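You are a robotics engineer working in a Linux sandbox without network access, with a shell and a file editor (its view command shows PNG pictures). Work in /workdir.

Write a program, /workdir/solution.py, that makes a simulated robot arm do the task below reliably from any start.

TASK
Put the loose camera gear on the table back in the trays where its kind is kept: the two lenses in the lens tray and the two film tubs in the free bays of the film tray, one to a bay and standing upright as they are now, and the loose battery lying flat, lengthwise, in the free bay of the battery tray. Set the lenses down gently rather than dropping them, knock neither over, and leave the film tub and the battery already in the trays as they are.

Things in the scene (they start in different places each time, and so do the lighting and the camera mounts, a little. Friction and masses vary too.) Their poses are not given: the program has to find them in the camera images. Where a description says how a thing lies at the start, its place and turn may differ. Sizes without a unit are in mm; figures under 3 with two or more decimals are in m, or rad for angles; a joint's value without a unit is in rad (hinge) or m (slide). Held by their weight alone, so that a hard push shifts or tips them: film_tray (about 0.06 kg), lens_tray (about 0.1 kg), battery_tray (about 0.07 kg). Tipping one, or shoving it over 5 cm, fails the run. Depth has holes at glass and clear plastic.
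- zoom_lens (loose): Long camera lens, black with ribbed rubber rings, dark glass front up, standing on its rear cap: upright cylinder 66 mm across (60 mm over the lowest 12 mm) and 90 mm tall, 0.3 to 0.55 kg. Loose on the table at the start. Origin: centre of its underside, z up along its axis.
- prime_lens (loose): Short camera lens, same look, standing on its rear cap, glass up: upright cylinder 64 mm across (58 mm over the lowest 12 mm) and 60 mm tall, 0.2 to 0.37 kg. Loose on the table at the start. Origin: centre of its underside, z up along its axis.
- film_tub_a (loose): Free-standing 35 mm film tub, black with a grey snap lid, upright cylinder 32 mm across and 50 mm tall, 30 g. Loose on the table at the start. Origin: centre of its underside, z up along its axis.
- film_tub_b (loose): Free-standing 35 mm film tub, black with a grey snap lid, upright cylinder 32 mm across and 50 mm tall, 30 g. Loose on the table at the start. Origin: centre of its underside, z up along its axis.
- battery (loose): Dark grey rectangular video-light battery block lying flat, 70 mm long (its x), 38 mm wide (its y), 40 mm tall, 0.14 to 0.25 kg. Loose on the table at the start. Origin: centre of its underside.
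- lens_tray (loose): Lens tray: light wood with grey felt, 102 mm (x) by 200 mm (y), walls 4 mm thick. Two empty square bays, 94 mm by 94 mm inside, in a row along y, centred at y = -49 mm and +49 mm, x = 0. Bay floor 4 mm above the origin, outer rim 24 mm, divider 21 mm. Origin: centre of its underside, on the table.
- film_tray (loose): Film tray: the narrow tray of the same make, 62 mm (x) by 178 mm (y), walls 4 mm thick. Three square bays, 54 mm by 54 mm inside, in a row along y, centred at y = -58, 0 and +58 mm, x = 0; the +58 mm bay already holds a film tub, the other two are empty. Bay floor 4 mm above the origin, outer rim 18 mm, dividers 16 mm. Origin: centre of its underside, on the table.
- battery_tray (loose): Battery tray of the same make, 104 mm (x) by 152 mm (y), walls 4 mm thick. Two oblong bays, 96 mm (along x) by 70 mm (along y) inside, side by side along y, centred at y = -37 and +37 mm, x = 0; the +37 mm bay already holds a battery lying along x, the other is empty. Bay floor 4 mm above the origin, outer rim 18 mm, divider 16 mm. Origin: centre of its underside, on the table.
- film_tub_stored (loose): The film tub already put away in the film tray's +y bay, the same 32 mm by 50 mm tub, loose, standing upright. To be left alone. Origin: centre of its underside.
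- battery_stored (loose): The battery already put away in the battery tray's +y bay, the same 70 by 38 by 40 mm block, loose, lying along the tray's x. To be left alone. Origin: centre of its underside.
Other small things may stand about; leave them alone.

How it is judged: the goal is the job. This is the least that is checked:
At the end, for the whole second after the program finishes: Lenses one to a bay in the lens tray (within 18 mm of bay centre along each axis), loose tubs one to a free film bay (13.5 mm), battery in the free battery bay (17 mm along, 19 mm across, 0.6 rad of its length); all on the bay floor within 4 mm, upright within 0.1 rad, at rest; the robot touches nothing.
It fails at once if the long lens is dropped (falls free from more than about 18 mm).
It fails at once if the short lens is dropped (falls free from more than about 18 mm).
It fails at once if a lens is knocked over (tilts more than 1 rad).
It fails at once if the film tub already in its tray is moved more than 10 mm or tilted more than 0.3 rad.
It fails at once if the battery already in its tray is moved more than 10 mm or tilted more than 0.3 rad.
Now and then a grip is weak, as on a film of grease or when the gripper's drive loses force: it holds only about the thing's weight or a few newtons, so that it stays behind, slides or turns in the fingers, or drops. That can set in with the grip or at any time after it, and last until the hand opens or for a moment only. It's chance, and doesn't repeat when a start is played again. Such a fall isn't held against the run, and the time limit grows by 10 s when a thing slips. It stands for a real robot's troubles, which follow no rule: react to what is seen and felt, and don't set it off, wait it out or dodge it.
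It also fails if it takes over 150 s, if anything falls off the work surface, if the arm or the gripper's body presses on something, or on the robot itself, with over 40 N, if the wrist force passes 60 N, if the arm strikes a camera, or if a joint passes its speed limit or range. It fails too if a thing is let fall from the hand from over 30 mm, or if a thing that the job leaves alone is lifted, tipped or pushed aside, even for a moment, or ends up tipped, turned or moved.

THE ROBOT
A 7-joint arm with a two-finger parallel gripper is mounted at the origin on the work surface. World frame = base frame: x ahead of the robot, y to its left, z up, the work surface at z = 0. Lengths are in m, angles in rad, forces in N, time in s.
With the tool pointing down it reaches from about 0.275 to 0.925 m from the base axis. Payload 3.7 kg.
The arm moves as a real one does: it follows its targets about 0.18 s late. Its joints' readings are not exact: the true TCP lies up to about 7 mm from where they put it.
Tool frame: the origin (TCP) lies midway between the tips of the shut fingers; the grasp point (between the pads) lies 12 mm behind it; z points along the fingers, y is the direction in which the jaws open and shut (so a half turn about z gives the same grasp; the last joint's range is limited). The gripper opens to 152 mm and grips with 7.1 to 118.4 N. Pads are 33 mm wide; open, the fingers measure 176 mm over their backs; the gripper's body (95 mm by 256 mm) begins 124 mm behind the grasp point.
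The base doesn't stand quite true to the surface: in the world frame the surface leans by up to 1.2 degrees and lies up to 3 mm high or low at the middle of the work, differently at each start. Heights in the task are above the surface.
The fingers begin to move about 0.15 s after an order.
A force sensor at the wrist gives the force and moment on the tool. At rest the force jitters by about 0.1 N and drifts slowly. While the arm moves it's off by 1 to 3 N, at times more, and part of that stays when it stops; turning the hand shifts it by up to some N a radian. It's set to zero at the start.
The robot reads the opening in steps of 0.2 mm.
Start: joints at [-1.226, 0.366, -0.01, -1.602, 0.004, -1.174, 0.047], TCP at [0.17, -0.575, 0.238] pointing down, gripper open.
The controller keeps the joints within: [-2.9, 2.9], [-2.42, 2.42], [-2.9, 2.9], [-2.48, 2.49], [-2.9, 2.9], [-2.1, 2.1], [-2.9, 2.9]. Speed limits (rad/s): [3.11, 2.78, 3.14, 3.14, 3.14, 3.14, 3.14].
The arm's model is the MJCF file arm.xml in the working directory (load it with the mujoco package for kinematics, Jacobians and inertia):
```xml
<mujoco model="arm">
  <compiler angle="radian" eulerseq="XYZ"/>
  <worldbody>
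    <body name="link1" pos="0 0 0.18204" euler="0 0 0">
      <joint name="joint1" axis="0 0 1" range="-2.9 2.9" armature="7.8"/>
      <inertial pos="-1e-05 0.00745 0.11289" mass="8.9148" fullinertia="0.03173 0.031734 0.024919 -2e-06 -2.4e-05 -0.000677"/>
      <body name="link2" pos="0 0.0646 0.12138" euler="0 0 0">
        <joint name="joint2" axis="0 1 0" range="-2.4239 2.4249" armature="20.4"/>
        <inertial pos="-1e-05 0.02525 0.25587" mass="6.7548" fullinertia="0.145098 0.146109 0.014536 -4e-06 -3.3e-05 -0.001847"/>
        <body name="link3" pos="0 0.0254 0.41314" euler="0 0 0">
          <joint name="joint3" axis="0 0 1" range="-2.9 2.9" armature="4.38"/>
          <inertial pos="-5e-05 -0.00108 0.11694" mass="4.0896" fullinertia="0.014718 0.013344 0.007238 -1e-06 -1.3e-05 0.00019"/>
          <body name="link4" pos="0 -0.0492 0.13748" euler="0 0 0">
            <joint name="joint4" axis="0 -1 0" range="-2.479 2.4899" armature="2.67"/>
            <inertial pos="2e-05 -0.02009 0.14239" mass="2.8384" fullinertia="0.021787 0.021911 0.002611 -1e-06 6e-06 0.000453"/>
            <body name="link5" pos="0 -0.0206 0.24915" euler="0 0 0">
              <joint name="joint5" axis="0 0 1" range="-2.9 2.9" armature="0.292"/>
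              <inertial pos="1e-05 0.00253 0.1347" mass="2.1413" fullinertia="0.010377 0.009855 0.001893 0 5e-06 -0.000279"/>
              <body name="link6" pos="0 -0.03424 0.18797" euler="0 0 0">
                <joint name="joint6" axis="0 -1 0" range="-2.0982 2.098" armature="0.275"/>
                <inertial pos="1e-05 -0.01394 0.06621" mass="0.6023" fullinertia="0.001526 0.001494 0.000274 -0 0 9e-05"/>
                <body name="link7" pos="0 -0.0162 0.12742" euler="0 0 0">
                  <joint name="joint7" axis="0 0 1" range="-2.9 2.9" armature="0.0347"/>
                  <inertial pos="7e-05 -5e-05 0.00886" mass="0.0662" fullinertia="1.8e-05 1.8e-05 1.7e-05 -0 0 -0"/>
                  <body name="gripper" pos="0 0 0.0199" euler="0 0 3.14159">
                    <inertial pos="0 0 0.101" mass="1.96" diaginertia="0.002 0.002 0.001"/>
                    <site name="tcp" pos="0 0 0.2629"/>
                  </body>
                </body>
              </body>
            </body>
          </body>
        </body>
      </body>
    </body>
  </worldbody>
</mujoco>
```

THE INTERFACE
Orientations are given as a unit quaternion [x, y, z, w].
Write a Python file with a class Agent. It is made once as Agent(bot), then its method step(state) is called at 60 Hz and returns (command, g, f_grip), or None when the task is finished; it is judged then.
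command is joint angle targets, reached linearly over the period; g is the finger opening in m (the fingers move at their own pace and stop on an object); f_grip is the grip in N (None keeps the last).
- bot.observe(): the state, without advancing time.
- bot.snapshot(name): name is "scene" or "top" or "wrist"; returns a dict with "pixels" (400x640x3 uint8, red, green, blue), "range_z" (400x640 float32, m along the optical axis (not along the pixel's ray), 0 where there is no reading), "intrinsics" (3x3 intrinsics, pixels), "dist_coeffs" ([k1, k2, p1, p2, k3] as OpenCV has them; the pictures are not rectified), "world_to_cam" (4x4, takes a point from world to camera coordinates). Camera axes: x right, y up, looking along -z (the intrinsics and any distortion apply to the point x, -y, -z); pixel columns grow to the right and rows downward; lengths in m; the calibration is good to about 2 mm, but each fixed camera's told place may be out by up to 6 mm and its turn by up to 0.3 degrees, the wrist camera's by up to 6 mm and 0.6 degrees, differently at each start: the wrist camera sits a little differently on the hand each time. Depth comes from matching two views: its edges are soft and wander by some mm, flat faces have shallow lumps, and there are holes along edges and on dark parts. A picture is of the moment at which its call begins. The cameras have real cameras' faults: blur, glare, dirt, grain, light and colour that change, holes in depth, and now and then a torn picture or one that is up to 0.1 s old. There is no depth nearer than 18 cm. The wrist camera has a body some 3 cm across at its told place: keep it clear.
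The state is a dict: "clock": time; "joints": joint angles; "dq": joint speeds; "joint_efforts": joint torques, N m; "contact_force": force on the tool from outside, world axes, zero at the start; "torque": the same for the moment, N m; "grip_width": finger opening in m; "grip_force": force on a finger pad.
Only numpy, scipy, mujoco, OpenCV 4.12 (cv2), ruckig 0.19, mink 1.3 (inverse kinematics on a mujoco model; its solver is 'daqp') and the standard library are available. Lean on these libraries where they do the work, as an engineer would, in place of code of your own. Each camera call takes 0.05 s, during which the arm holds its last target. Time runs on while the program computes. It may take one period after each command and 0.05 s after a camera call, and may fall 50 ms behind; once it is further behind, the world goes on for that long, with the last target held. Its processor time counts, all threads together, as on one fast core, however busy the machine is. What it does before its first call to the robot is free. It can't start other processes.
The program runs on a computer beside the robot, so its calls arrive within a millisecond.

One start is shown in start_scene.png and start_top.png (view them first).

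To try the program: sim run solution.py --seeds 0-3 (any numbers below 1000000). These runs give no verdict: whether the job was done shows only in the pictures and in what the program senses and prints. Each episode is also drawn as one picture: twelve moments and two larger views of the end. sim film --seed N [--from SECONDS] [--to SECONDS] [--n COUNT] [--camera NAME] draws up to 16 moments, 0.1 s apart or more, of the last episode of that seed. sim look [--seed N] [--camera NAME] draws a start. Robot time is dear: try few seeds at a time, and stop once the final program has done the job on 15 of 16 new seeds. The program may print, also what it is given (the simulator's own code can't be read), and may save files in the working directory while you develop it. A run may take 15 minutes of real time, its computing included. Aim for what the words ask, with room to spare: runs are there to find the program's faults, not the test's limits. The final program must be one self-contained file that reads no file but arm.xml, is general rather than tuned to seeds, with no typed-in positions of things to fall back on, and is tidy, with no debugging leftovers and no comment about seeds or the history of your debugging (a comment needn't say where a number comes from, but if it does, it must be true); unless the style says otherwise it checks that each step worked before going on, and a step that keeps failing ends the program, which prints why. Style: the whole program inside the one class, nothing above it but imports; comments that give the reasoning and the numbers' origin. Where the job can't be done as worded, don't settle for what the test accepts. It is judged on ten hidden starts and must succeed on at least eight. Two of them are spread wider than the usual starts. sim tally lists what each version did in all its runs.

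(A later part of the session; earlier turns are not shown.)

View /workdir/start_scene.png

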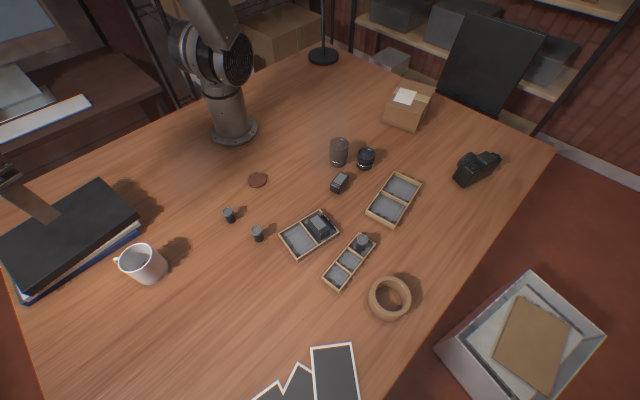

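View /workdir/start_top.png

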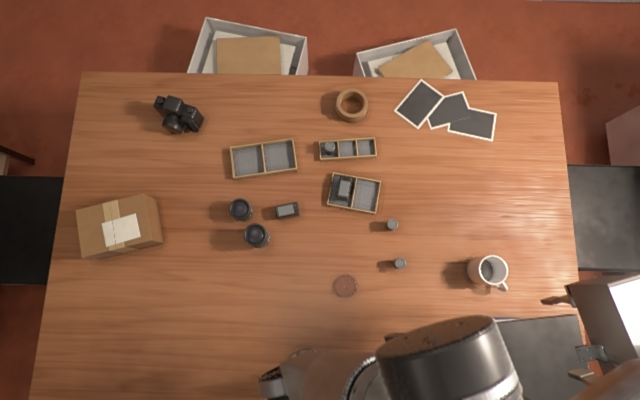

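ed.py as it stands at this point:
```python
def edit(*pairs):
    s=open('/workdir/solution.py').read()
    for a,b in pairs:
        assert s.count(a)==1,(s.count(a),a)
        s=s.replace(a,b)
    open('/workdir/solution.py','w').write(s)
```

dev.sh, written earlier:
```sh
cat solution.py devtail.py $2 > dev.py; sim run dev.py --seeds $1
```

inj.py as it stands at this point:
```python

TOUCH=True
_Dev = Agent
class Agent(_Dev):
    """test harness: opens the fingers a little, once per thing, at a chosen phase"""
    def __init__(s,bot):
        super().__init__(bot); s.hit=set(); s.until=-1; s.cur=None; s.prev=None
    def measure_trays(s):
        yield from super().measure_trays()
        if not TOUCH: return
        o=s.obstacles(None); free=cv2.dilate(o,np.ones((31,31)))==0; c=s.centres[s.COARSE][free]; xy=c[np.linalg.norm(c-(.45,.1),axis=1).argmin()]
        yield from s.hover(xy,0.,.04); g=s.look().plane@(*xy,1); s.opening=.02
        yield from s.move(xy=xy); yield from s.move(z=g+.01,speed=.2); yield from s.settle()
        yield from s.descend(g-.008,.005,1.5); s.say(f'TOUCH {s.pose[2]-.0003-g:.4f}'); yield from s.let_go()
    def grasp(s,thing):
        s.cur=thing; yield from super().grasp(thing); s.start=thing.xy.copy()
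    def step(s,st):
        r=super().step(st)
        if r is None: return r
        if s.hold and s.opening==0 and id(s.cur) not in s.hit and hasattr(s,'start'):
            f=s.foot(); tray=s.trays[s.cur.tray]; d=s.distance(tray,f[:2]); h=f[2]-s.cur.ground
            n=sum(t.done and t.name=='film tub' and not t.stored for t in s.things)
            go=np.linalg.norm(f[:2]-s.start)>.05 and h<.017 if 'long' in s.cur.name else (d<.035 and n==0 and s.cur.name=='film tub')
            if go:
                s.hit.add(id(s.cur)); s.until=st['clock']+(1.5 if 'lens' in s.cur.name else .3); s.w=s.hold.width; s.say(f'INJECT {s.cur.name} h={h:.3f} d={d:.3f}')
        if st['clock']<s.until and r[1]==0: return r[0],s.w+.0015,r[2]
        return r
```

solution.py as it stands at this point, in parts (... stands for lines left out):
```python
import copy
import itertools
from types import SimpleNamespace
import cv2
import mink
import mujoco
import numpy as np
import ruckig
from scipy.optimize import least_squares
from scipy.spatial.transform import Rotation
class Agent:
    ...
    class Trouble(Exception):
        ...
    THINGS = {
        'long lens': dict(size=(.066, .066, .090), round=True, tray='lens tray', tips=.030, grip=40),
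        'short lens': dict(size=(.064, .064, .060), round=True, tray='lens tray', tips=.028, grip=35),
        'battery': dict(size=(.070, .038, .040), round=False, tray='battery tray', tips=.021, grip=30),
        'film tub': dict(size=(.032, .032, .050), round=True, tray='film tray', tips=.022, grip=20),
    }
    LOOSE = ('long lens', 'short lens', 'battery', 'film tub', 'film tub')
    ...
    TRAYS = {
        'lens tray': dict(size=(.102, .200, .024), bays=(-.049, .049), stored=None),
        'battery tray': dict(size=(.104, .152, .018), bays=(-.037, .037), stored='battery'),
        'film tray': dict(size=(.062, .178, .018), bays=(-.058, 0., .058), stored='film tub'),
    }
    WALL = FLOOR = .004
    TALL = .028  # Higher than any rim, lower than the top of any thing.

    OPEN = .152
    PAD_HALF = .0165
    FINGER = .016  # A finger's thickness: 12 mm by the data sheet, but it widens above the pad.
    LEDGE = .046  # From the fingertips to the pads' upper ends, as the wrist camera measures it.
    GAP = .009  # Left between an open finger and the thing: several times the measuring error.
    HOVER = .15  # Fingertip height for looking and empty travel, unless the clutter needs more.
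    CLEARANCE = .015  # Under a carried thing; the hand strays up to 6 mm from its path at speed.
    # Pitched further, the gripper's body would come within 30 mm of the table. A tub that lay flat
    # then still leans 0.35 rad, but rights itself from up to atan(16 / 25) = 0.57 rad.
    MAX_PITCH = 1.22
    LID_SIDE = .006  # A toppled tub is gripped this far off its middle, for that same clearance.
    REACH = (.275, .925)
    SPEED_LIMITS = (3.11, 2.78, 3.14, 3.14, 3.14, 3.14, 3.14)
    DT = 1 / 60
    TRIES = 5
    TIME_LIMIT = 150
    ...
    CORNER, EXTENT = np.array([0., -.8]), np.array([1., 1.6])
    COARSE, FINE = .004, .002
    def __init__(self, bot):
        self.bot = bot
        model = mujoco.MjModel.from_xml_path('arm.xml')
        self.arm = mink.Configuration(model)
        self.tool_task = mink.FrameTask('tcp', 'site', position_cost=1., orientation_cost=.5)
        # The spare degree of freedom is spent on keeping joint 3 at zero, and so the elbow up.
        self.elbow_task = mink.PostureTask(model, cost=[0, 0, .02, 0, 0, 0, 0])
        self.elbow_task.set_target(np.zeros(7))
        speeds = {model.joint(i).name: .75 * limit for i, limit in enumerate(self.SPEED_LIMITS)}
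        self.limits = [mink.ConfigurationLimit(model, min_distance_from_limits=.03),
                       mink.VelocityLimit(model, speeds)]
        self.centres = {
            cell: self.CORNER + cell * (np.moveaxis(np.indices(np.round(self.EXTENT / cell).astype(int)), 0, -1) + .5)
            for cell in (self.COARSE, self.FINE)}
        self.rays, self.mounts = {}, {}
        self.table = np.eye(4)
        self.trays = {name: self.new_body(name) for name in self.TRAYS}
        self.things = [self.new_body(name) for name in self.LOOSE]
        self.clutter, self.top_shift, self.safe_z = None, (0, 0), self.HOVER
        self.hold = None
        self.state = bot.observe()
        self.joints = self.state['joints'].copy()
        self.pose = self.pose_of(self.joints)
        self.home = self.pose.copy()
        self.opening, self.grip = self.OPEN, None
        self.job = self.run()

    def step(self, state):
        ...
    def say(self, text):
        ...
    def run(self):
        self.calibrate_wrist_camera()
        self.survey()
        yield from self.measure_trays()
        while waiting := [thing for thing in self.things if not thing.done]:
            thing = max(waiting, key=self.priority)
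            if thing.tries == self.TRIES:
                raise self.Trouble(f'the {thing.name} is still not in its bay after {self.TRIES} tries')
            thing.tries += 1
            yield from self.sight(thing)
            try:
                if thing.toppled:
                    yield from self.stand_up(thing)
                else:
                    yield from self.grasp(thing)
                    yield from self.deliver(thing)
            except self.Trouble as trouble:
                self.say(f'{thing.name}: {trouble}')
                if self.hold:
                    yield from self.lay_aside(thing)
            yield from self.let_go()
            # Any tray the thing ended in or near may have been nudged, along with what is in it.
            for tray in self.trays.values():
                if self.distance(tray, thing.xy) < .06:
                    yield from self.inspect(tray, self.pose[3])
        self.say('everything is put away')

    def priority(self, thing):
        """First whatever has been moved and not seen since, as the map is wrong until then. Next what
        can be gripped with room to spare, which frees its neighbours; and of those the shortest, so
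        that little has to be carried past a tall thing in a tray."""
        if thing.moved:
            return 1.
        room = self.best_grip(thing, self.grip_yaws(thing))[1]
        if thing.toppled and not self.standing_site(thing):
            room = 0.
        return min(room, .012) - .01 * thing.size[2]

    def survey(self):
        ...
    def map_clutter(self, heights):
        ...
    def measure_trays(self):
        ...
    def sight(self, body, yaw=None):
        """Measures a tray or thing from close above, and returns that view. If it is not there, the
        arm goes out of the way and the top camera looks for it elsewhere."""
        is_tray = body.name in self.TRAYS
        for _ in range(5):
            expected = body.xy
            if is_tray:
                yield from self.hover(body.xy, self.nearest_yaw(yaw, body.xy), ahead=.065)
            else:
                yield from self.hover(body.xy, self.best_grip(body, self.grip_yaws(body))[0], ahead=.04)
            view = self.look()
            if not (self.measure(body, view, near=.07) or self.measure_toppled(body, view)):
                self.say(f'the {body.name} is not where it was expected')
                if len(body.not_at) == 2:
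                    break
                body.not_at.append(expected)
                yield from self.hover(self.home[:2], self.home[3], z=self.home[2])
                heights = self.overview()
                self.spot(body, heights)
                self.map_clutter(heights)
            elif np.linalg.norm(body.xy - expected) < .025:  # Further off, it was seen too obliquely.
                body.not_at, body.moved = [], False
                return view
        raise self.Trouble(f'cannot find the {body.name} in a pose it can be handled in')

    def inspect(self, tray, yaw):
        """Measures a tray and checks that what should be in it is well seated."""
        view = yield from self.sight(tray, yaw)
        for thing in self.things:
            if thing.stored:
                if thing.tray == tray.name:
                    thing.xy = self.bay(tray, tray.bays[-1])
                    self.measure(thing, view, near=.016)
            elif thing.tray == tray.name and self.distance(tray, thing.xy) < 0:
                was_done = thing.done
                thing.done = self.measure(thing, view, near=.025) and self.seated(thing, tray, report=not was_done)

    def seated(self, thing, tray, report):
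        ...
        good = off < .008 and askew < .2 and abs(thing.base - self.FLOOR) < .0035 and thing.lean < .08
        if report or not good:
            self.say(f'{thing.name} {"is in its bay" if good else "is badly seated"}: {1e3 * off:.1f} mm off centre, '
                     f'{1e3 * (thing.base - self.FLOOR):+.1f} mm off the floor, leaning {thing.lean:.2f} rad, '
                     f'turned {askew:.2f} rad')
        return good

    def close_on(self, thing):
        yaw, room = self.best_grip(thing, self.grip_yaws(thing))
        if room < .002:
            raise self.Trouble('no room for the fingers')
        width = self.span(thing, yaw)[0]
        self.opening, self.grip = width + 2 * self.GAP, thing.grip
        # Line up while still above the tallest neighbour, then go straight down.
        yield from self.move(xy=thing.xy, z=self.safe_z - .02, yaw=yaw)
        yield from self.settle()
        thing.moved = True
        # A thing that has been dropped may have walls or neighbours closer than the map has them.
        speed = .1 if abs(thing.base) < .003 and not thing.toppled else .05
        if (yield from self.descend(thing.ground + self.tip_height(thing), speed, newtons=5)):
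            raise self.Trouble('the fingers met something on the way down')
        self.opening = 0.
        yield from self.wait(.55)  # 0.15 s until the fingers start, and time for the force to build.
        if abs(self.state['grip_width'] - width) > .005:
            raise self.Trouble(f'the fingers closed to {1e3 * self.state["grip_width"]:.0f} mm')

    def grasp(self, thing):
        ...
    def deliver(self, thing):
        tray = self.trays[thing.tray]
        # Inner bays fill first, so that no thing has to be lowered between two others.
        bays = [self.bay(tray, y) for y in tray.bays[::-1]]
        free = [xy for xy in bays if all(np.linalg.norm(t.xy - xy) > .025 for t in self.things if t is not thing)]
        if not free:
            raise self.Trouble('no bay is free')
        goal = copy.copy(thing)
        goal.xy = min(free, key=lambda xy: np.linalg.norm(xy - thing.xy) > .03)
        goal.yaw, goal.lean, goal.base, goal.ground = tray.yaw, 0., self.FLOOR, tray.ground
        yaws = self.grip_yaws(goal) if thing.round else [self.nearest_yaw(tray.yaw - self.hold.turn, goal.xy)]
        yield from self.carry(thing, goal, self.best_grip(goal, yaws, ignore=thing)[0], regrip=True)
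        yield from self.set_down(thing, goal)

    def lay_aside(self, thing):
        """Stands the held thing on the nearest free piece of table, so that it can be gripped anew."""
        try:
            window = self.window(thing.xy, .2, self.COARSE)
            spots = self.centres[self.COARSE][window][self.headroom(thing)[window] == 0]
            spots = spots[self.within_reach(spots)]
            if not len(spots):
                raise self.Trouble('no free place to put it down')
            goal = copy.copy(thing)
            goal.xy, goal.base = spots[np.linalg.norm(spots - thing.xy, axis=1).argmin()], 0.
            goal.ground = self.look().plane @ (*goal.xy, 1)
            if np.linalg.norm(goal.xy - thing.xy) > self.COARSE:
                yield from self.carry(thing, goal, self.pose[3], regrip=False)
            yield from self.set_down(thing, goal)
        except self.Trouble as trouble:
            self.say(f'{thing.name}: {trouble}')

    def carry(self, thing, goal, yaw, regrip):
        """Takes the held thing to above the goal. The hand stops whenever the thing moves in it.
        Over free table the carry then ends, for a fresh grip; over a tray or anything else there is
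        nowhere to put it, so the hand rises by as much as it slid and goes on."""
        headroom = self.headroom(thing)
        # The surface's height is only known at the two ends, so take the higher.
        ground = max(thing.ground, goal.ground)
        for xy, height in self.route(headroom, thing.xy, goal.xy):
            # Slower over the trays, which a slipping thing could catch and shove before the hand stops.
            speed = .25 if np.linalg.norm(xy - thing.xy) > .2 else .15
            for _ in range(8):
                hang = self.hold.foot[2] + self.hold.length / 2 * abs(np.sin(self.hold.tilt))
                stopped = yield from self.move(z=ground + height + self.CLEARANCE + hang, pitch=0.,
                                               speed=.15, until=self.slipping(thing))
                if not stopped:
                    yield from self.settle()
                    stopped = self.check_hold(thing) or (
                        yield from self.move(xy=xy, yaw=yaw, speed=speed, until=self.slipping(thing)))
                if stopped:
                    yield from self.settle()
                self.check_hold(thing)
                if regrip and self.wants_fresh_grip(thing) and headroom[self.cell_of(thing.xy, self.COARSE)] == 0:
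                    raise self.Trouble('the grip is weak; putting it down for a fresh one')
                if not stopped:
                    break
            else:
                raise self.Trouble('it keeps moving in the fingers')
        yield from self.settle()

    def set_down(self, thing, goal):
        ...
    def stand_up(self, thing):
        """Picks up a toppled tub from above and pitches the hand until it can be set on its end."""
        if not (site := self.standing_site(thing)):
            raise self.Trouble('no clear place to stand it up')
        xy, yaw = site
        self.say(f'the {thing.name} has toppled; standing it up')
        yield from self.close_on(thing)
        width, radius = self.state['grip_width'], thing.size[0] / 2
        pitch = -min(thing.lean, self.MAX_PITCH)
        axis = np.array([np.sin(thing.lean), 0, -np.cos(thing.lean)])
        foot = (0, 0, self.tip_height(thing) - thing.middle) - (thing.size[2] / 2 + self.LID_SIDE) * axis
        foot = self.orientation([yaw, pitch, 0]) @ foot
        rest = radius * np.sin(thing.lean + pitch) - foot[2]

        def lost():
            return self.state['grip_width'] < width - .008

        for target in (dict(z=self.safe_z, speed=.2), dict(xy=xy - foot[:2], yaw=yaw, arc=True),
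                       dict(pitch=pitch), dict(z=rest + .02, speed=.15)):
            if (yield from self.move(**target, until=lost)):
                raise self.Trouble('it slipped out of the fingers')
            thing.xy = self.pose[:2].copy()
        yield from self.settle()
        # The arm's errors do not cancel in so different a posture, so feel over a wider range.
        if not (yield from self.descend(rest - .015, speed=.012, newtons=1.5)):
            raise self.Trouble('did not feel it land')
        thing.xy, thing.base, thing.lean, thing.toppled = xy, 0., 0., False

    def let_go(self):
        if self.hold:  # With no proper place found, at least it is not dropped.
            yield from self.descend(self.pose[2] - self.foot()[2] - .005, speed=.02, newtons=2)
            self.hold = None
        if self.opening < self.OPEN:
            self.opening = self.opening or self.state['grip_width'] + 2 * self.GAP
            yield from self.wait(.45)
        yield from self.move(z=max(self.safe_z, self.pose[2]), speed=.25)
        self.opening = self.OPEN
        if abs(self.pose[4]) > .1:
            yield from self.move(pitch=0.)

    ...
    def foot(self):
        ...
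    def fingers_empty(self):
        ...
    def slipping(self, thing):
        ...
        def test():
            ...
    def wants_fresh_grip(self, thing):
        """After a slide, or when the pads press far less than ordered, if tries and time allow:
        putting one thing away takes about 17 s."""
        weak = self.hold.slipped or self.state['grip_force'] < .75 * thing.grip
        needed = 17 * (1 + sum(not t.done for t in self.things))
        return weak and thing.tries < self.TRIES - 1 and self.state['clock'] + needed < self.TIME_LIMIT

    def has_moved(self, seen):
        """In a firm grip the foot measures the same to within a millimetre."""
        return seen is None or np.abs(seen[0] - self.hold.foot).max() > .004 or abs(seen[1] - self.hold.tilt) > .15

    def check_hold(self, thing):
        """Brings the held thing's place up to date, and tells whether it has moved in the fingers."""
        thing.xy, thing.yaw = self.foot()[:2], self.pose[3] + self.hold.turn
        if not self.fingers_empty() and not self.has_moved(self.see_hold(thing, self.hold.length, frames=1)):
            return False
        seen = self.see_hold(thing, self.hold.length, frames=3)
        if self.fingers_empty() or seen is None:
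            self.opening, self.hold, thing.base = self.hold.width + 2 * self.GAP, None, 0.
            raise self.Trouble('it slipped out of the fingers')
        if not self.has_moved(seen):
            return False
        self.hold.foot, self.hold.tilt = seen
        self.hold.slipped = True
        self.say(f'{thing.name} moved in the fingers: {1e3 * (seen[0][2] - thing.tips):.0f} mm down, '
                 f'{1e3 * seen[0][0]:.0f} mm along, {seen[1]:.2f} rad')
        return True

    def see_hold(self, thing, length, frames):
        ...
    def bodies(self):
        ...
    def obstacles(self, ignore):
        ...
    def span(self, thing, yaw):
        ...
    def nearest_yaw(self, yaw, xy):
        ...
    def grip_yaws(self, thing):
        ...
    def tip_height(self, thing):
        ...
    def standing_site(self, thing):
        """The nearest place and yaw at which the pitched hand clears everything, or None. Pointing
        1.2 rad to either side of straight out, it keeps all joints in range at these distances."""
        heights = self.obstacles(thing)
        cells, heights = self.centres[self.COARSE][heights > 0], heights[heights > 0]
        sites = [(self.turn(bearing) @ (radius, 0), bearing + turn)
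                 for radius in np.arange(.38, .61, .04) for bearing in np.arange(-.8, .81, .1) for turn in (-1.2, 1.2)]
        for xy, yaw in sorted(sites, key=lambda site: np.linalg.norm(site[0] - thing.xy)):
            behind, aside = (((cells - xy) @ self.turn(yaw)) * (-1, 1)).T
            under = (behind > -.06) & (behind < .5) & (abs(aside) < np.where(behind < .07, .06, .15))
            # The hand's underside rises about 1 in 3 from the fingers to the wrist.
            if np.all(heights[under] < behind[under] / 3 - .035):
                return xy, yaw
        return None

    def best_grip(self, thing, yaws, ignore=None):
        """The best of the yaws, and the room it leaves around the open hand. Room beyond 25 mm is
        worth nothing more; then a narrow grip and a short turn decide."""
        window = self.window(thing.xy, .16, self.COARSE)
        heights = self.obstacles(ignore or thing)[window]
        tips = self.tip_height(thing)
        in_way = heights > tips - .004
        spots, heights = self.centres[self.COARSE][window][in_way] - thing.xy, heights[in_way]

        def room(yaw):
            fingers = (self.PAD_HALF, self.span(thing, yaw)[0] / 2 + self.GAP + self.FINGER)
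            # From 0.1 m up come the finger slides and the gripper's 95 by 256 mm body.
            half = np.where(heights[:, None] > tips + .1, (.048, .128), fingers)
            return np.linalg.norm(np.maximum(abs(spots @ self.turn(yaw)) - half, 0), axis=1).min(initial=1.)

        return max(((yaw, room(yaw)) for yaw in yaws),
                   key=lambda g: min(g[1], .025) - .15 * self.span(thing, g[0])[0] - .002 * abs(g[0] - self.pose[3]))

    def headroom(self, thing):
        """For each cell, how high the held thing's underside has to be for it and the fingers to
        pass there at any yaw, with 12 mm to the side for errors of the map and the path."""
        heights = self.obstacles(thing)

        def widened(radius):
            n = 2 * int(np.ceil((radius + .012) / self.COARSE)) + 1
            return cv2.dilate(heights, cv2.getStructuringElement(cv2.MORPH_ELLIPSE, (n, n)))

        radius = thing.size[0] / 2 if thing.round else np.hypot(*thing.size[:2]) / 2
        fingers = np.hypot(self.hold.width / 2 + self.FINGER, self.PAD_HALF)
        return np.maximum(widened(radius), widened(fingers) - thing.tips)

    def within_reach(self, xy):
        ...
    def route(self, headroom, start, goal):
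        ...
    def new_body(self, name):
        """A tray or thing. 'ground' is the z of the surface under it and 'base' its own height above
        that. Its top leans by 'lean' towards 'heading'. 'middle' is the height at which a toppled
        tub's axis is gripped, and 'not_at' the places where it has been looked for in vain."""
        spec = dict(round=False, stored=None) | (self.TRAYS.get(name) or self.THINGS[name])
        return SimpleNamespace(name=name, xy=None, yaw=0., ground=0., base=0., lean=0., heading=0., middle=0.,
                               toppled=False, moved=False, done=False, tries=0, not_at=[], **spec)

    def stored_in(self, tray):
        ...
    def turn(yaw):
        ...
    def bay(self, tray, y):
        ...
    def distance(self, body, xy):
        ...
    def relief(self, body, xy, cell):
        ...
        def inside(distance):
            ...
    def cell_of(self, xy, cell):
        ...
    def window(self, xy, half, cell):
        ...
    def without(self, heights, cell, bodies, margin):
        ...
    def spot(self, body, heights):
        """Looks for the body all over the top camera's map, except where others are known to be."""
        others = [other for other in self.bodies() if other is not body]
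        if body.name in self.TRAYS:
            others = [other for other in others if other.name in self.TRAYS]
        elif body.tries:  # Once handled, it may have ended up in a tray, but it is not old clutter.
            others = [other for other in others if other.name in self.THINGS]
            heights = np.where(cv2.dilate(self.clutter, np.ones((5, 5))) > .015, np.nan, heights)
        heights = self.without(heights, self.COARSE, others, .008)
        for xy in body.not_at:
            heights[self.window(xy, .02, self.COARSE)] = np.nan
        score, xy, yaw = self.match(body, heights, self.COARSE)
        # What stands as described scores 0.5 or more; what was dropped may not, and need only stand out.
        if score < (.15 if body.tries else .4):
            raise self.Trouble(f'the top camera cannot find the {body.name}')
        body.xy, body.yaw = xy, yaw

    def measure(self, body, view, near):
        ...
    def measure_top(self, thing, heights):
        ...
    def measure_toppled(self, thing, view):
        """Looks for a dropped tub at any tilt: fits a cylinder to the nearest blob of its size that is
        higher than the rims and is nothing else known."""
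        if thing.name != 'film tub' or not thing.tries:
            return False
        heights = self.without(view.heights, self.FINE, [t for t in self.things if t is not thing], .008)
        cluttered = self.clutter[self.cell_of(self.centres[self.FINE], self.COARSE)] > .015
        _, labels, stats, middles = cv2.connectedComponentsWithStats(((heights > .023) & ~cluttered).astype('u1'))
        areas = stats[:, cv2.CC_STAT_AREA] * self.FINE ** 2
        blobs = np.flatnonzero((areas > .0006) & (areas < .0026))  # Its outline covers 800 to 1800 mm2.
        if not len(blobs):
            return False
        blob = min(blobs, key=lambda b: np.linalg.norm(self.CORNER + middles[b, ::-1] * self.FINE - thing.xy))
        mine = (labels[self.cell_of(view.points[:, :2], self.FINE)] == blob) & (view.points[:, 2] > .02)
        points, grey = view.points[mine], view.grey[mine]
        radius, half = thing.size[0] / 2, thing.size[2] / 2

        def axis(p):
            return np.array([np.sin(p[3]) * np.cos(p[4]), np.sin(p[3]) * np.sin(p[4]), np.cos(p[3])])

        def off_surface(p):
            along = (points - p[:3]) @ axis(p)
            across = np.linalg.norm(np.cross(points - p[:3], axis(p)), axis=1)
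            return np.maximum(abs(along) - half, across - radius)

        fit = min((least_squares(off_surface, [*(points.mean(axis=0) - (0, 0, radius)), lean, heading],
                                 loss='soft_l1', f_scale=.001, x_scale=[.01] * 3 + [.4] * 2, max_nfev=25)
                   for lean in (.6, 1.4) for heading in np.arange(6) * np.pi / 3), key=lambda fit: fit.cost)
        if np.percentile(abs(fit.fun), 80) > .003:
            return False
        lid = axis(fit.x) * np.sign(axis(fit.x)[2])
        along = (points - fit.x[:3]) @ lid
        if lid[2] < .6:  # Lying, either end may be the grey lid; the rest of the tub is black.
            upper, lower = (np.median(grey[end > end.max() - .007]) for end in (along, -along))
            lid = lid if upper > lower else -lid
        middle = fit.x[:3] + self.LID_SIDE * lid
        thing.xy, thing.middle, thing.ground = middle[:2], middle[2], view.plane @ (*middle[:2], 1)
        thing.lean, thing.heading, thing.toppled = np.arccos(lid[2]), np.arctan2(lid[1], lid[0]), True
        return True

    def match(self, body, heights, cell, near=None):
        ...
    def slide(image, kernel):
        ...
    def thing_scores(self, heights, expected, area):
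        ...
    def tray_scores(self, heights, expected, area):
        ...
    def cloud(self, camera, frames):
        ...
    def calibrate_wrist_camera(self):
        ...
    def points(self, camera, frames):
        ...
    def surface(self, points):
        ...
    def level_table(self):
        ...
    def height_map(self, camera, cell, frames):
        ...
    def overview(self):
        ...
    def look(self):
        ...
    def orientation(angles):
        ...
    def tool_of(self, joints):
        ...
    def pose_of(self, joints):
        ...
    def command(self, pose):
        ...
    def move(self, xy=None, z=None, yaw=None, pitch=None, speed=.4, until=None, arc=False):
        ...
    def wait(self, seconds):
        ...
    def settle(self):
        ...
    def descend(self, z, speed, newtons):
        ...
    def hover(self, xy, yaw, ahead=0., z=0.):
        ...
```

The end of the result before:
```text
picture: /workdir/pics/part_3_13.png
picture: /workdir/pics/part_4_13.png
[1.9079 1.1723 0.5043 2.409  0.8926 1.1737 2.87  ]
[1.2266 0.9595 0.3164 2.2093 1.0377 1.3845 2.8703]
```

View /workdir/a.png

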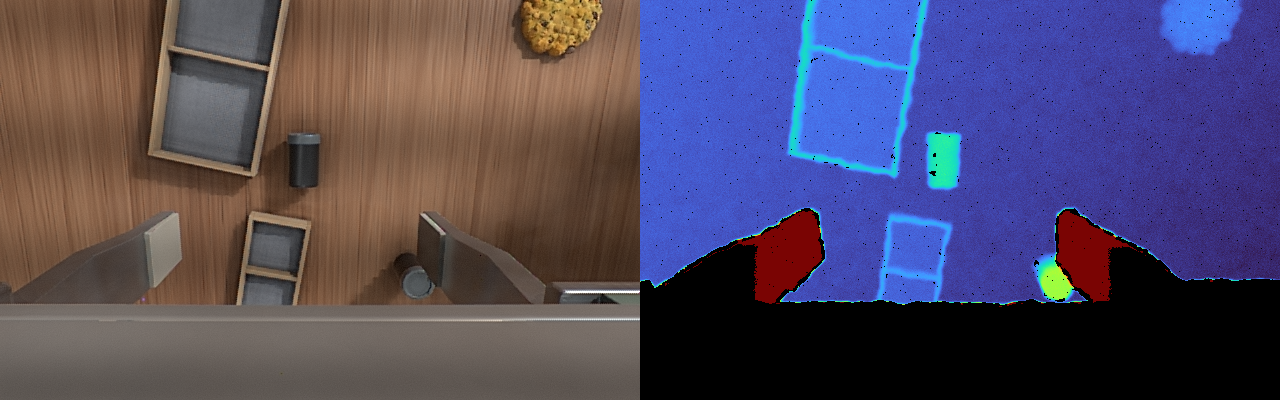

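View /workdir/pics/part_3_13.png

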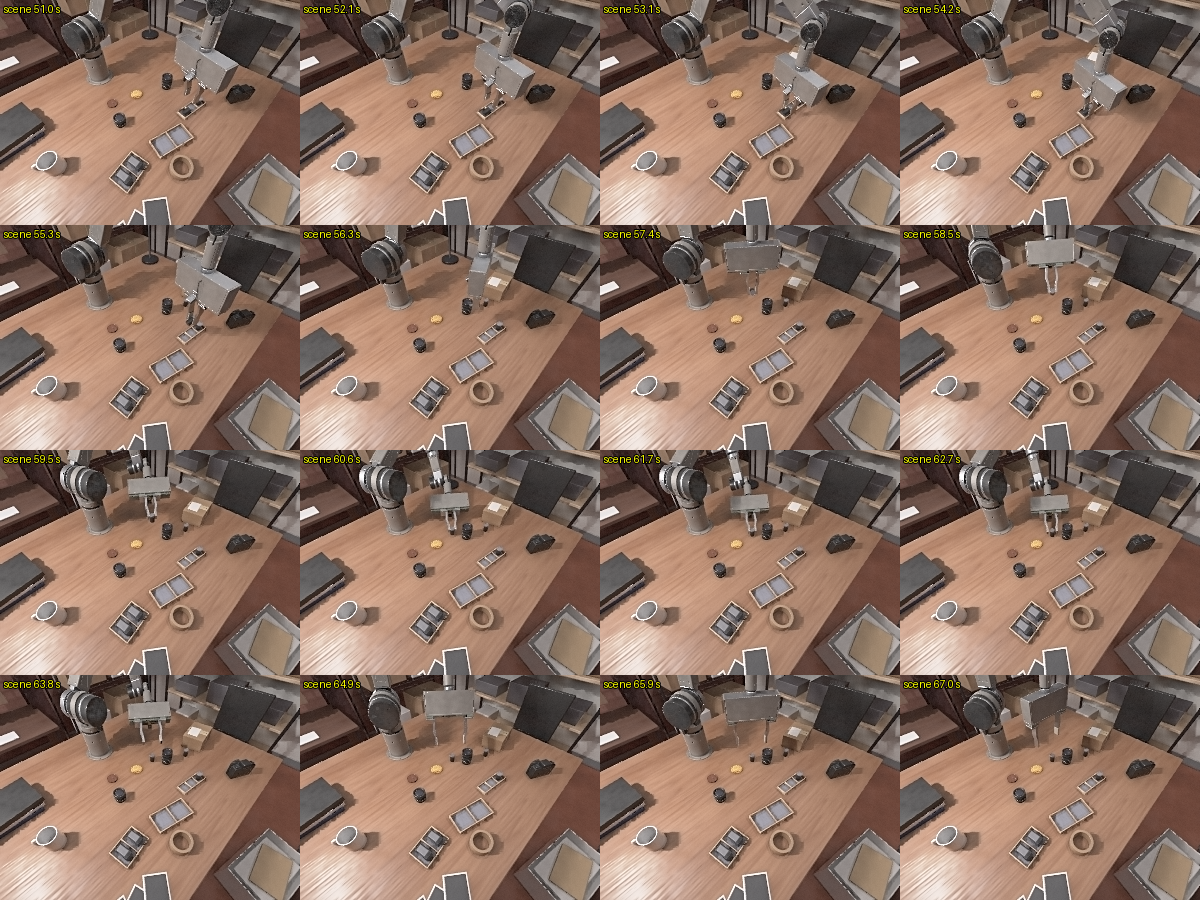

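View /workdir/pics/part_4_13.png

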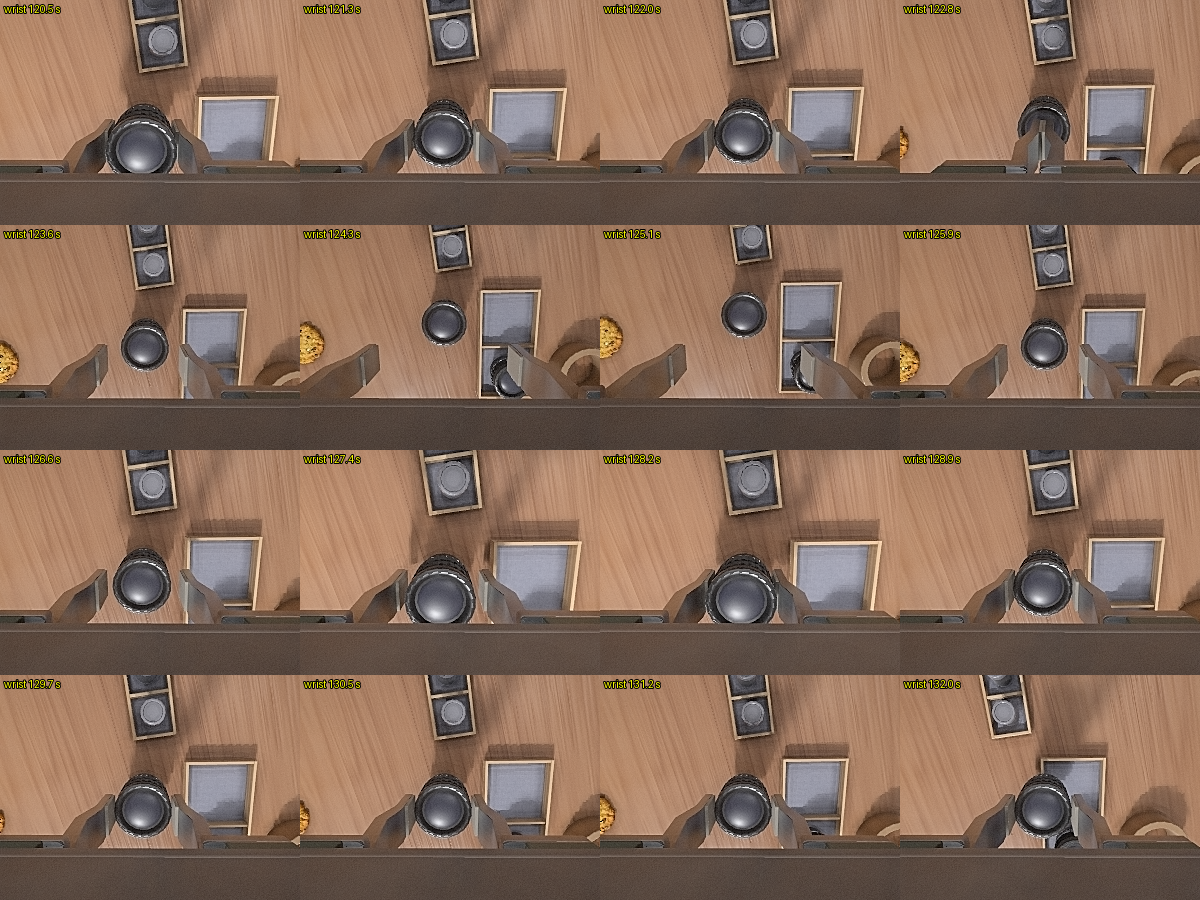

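```bash
cd /workdir; for v in 1.7 1.9 2.1; do sed "s/side\*1.2/side*$v/; s/for r in ('data.*/for r in ('data\/r23078088',):/" off6.py > t.py; echo $v; python t.py | tail -8 | grep '\] \[' | awk -F'] ' '{print $2}'; done
python - <<'E'
from ed import edit
s=open('solution.py').read()
def between(a,b): i=s.index(a);return s[i:s.index(b,i)]
edit(
("""            yield from self.sight(thing)
            try:
""","""            yield from self.sight(thing)
            if self.seated(thing):  # It fell into place, or a finger hid it at the last inspection.
                thing.done = True
                continue
            try:
"""),
("                if self.distance(tray, thing.xy) < .06:","                if thing.moved and self.distance(tray, thing.xy) < .06:"),
("if not (self.measure(body, view, near=.07) or self.measure_toppled(body, view)):","if not (self.measure_toppled(body, view) or self.measure(body, view, near=.07)):"),
(between("                was_done = thing.done","    def close_on"),'''                thing.done = self.measure(thing, view, near=.025) and self.seated(thing)

    def seated(self, thing):
        """8 mm and 0.2 rad keep every kind clear of its bay's walls, and are well inside what the
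        task allows. A thing that rests on a wall stands at least 5 mm high or leans over 0.1 rad."""
        tray = self.trays[thing.tray]
        if thing.toppled or self.distance(tray, thing.xy) > 0:
            return False
        off = min(np.linalg.norm(thing.xy - self.bay(tray, y)) for y in tray.bays)
        askew = 0. if thing.round else np.arcsin(abs(np.sin(thing.yaw - tray.yaw)))
        good = off < .008 and askew < .2 and abs(thing.base - self.FLOOR) < .0035 and thing.lean < .08
        if not (good and thing.done):
            self.say(f'{thing.name} {"is in its bay" if good else "is badly seated"}: {1e3 * off:.1f} mm off centre, '
                     f'{1e3 * (thing.base - self.FLOOR):+.1f} mm off the floor, leaning {thing.lean:.2f} rad, '
                     f'turned {askew:.2f} rad')
        return good

'''),
("        if room < .002:\n","        if room < .001:\n"),
("self.opening, self.grip = width + 2 * self.GAP, thing.grip","self.opening, self.grip = width + 2 * min(self.GAP + room / 2, self.WIDE_GAP), thing.grip"),
("        thing.moved = True\n","        thing.moved = thing.handled = True\n"),
("toppled=False, moved=False, done=False, tries=0, not_at=[], **spec)","toppled=False, handled=False, moved=False, done=False, tries=0, not_at=[], **spec)"),
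("        elif body.tries:  #","        elif body.handled:  #"),
("(.15 if body.tries else .4)","(.15 if body.handled else .4)"),
("or not thing.tries:","or not thing.handled:"),
("        along = (points - fit.x[:3]) @ lid\n","        if lid[2] > np.cos(.3):  # Upright enough for the usual grip.\n            return False\n        along = (points - fit.x[:3]) @ lid\n"),
(between("    FINGER = .016","    LEDGE"),"    FINGER, UPPER_FINGER = .012, .016  # Thickness at the tip, from the task, and higher up, as seen.\n"),
(between("    GAP = .009","    HOVER"),"    # Between an open finger and the thing: at least twice the measuring error, more if there is room.\n    GAP, WIDE_GAP = .004, .009\n"),
(between("            fingers = (self.PAD_HALF, self.span","            return np.linalg.norm(np.maximum"),'''            jaw = self.span(thing, yaw)[0] / 2 + self.GAP + np.where(heights > tips + .02, self.UPPER_FINGER, self.FINGER)
            # From 0.1 m up come the finger slides and the gripper's 95 by 256 mm body.
            half = np.where(heights[:, None] > tips + .1, (.048, .128), np.c_[np.full_like(jaw, self.PAD_HALF), jaw])
'''),
("Room beyond 25 mm is\n","Room beyond 30 mm is\n"),("min(g[1], .025) - .15","min(g[1], .03) - .25"),
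("return min(room, .012) -","return min(room, .015) -"),
("self.hold.width / 2 + self.FINGER","self.hold.width / 2 + self.UPPER_FINGER"),
("self.state['grip_width'] + 2 * self.GAP\n","self.state['grip_width'] + self.GAP + self.WIDE_GAP\n"),
("self.hold.width + 2 * self.GAP, None","self.hold.width + self.GAP + self.WIDE_GAP, None"),
(" and headroom[self.cell_of(thing.xy, self.COARSE)] == 0:"," and self.clear_below(thing):"),
(between("            window = self.window(thing.xy, .2,","            yield from self.set_down(thing, goal)\n        except"),'''            goal = copy.copy(thing)
            goal.base, goal.ground = 0., self.look().plane @ (*thing.xy, 1)
            if not self.clear_below(thing):
                window = self.window(thing.xy, .2, self.COARSE)
                spots = self.centres[self.COARSE][window][self.headroom(thing)[window] == 0]
                spots = spots[self.within_reach(spots)]
                if not len(spots):
                    raise self.Trouble('no free place to put it down')
                goal.xy = spots[np.linalg.norm(spots - thing.xy, axis=1).argmin()]
                yield from self.carry(thing, goal, self.pose[3], regrip=False)
'''),
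(between('        """After a slide, or when',"    def has_moved"),'''        """Always after a long slide. After a short one, or when the pads press far less than ordered,
        only if tries and time allow: putting one thing away takes about 17 s."""
        if self.hold.foot[2] > thing.tips + .012 or self.hold.slipped and self.hold.tilt:
            return True
        weak = self.hold.slipped or self.state['grip_force'] < .75 * thing.grip
        needed = 17 * (1 + sum(not t.done for t in self.things))
        return weak and thing.tries < self.TRIES - 1 and self.state['clock'] + needed < self.TIME_LIMIT

    def clear_below(self, thing):
        window = self.window(thing.xy, .06, self.COARSE)
        below = self.distance(thing, self.centres[self.COARSE][window]) < .006
        return not self.obstacles(thing)[window][below].any()

'''),
("""        self.say(f'the {thing.name} has toppled; standing it up')
        yield from self.close_on(thing)
""","""        self.say(f'the {thing.name} has toppled')
        yield from self.close_on(thing)
"""),
)
E
```

```text
1.7
[ 1.234  1.081 -0.231 -1.901 -0.511 -1.256  2.87 
[-0.471  0.998  0.107 -1.831  0.645 -1.406 -2.87 
[ 0.866  1.131  0.    -1.522 -0.808 -1.549  2.779
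[-0.228  1.129  0.    -1.355  0.843 -1.647 -2.64 
1.9
[ 1.088  1.088 -0.177 -1.781 -0.443 -1.393  2.87 
[-0.333  1.03   0.06  -1.708  0.575 -1.521 -2.87 
[ 0.802  1.193  0.    -1.328 -0.694 -1.693  2.742
[-0.157  1.192  0.    -1.178  0.748 -1.786 -2.617
2.1
[ 0.967  1.108 -0.155 -1.665 -0.362 -1.508  2.87 
[-0.222  1.059  0.051 -1.604  0.491 -1.612 -2.87 
[ 0.732  1.26   0.    -1.135 -0.594 -1.842  2.732
[-0.083  1.258  0.    -1.002  0.661 -1.928 -2.617
```

```bash
cd /workdir; python - <<'E'
from ed import edit
edit(("for turn in (-1.2, 1.2)]","for turn in (-1.6, 1.6)]"),
('''Pointing
        1.2 rad to either side of straight out, it keeps all joints in range at these distances."""''','''Lying along
        a circle round the base at these distances, it is in reach and its wrist is clear of the base."""'''),
("min_distance_from_limits=.03","min_distance_from_limits=.05"))
s=open('inj.py').read().replace("TOUCH=True","TOUCH=False").replace("(d<.035 and n==0 and s.cur.name=='film tub')","(d<.035 and (s.cur.name=='battery' or s.cur.name=='film tub' and 'T' not in s.hit))").replace("s.hit.add(id(s.cur));","s.hit.add(id(s.cur)); s.hit.add('T' if s.cur.name=='film tub' else 0);").replace("if 'long' in s.cur.name else","and False if 'lens' in s.cur.name else")
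open('inj.py','w').write(s)
E
rm -rf old data/r*; time sh dev.sh 12,13,15 inj.py
```

```text
seed 12: ran (151.27 s, 12.68 s of it while the program computed)
  peaks (forces smoothed over 0.04 s; joint_speed as a share of its limit): {'wrist_N': 10.22, 'joint_speed': 0.45}
  printed:
     22.4 s  INJECT battery h=0.036 d=0.029
     23.2 s  battery: it slipped out of the fingers
     25.7 s  battery is badly seated: 22.8 mm off centre, +10.1 mm off the floor, leaning 0.23 rad, turned 0.03 rad
     28.5 s  battery is badly seated: 24.2 mm off centre, +10.7 mm off the floor, leaning 0.22 rad, turned 0.04 rad
     42.1 s  battery is in its bay: 3.9 mm off centre, +1.6 mm off the floor, leaning 0.01 rad, turned 0.03 rad
     51.4 s  INJECT film tub h=0.052 d=0.034
     52.5 s  film tub: it slipped out of the fingers
     59.1 s  the film tub has toppled
     89.8 s  film tub is in its bay: 3.5 mm off centre, -0.5 mm off the floor, leaning 0.01 rad, turned 0.00 rad
     96.2 s  film tub moved in the fingers: 13 mm down, 2 mm along, 0.00 rad
     96.4 s  film tub: the grip is weak; putting it down for a fresh one
    115.5 s  film tub is in its bay: 3.7 mm off centre, -0.5 mm off the floor, leaning 0.01 rad, turned 0.00 rad
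    132.9 s  short lens is in its bay: 1.7 mm off centre, +0.2 mm off the floor, leaning 0.01 rad, turned 0.00 rad
    149.0 s  long lens is in its bay: 2.4 mm off centre, +0.5 mm off the floor, leaning 0.00 rad, turned 0.00 rad
    149.0 s  everything is put away
    data/r24401506
seed 13: stopped at 170.01 s: out of time (170.01 s, 14.67 s of it while the program computed)
  peaks (forces smoothed over 0.04 s; joint_speed as a share of its limit): {'wrist_N': 17.5, 'joint_speed': 0.49}
  printed:
     21.5 s  INJECT battery h=0.038 d=0.034
     22.3 s  battery: it slipped out of the fingers
     34.6 s  battery: it slipped out of the fingers
     44.7 s  battery: it slipped out of the fingers
     62.6 s  battery is in its bay: 2.5 mm off centre, +1.4 mm off the floor, leaning 0.02 rad, turned 0.06 rad
     75.2 s  INJECT film tub h=0.049 d=0.031
     76.1 s  film tub: it slipped out of the fingers
     78.3 s  film tub is badly seated: 25.4 mm off centre, -5.5 mm off the floor, leaning 0.14 rad, turned 0.00 rad
     79.8 s  the film tub has toppled
    102.4 s  the film tub has toppled
    135.3 s  film tub is in its bay: 1.9 mm off centre, -0.6 mm off the floor, leaning 0.02 rad, turned 0.00 rad
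    151.4 s  film tub is in its bay: 4.1 mm off centre, -0.4 mm off the floor, leaning 0.02 rad, turned 0.00 rad
    166.1 s  short lens is in its bay: 1.2 mm off centre, +0.1 mm off the floor, leaning 0.02 rad, turned 0.00 rad
seed 15: stopped at 150.01 s: out of time (150.01 s, 12.46 s of it while the program computed)
  peaks (forces smoothed over 0.04 s; joint_speed as a share of its limit): {'wrist_N': 21.63, 'joint_speed': 0.45}
  printed:
     20.7 s  INJECT battery h=0.034 d=0.034
     21.5 s  battery moved in the fingers: 18 mm down, -31 mm along, -0.30 rad
     31.7 s  battery is badly seated: 13.5 mm off centre, +1.5 mm off the floor, leaning 0.02 rad, turned 0.01 rad
     34.9 s  battery is badly seated: 13.3 mm off centre, +1.6 mm off the floor, leaning 0.01 rad, turned 0.01 rad
     45.5 s  battery is badly seated: 9.0 mm off centre, +1.6 mm off the floor, leaning 0.01 rad, turned 0.03 rad
     49.8 s  battery is badly seated: 11.4 mm off centre, +1.6 mm off the floor, leaning 0.01 rad, turned 0.00 rad
     61.7 s  battery is in its bay: 3.4 mm off centre, +1.5 mm off the floor, leaning 0.01 rad, turned 0.00 rad
     73.3 s  INJECT film tub h=0.055 d=0.035
     74.1 s  film tub: it slipped out of the fingers
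     80.1 s  the film tub has toppled
    113.8 s  film tub is in its bay: 1.6 mm off centre, -0.6 mm off the floor, leaning 0.01 rad, turned 0.00 rad
    129.5 s  film tub is in its bay: 3.4 mm off centre, -0.5 mm off the floor, leaning 0.01 rad, turned 0.00 rad
    144.2 s  short lens is in its bay: 3.1 mm off centre, +0.3 mm off the floor, leaning 0.01 rad, turned 0.00 rad
seed 12 drawn, picture: /workdir/pics/film_43_12.png
seed 13 drawn, picture: /workdir/pics/film_43_13.png
seed 15 drawn, picture: /workdir/pics/film_43_15.png
3 run

real	7m18.831s
user	0m0.069s
sys	0m0.019s
```

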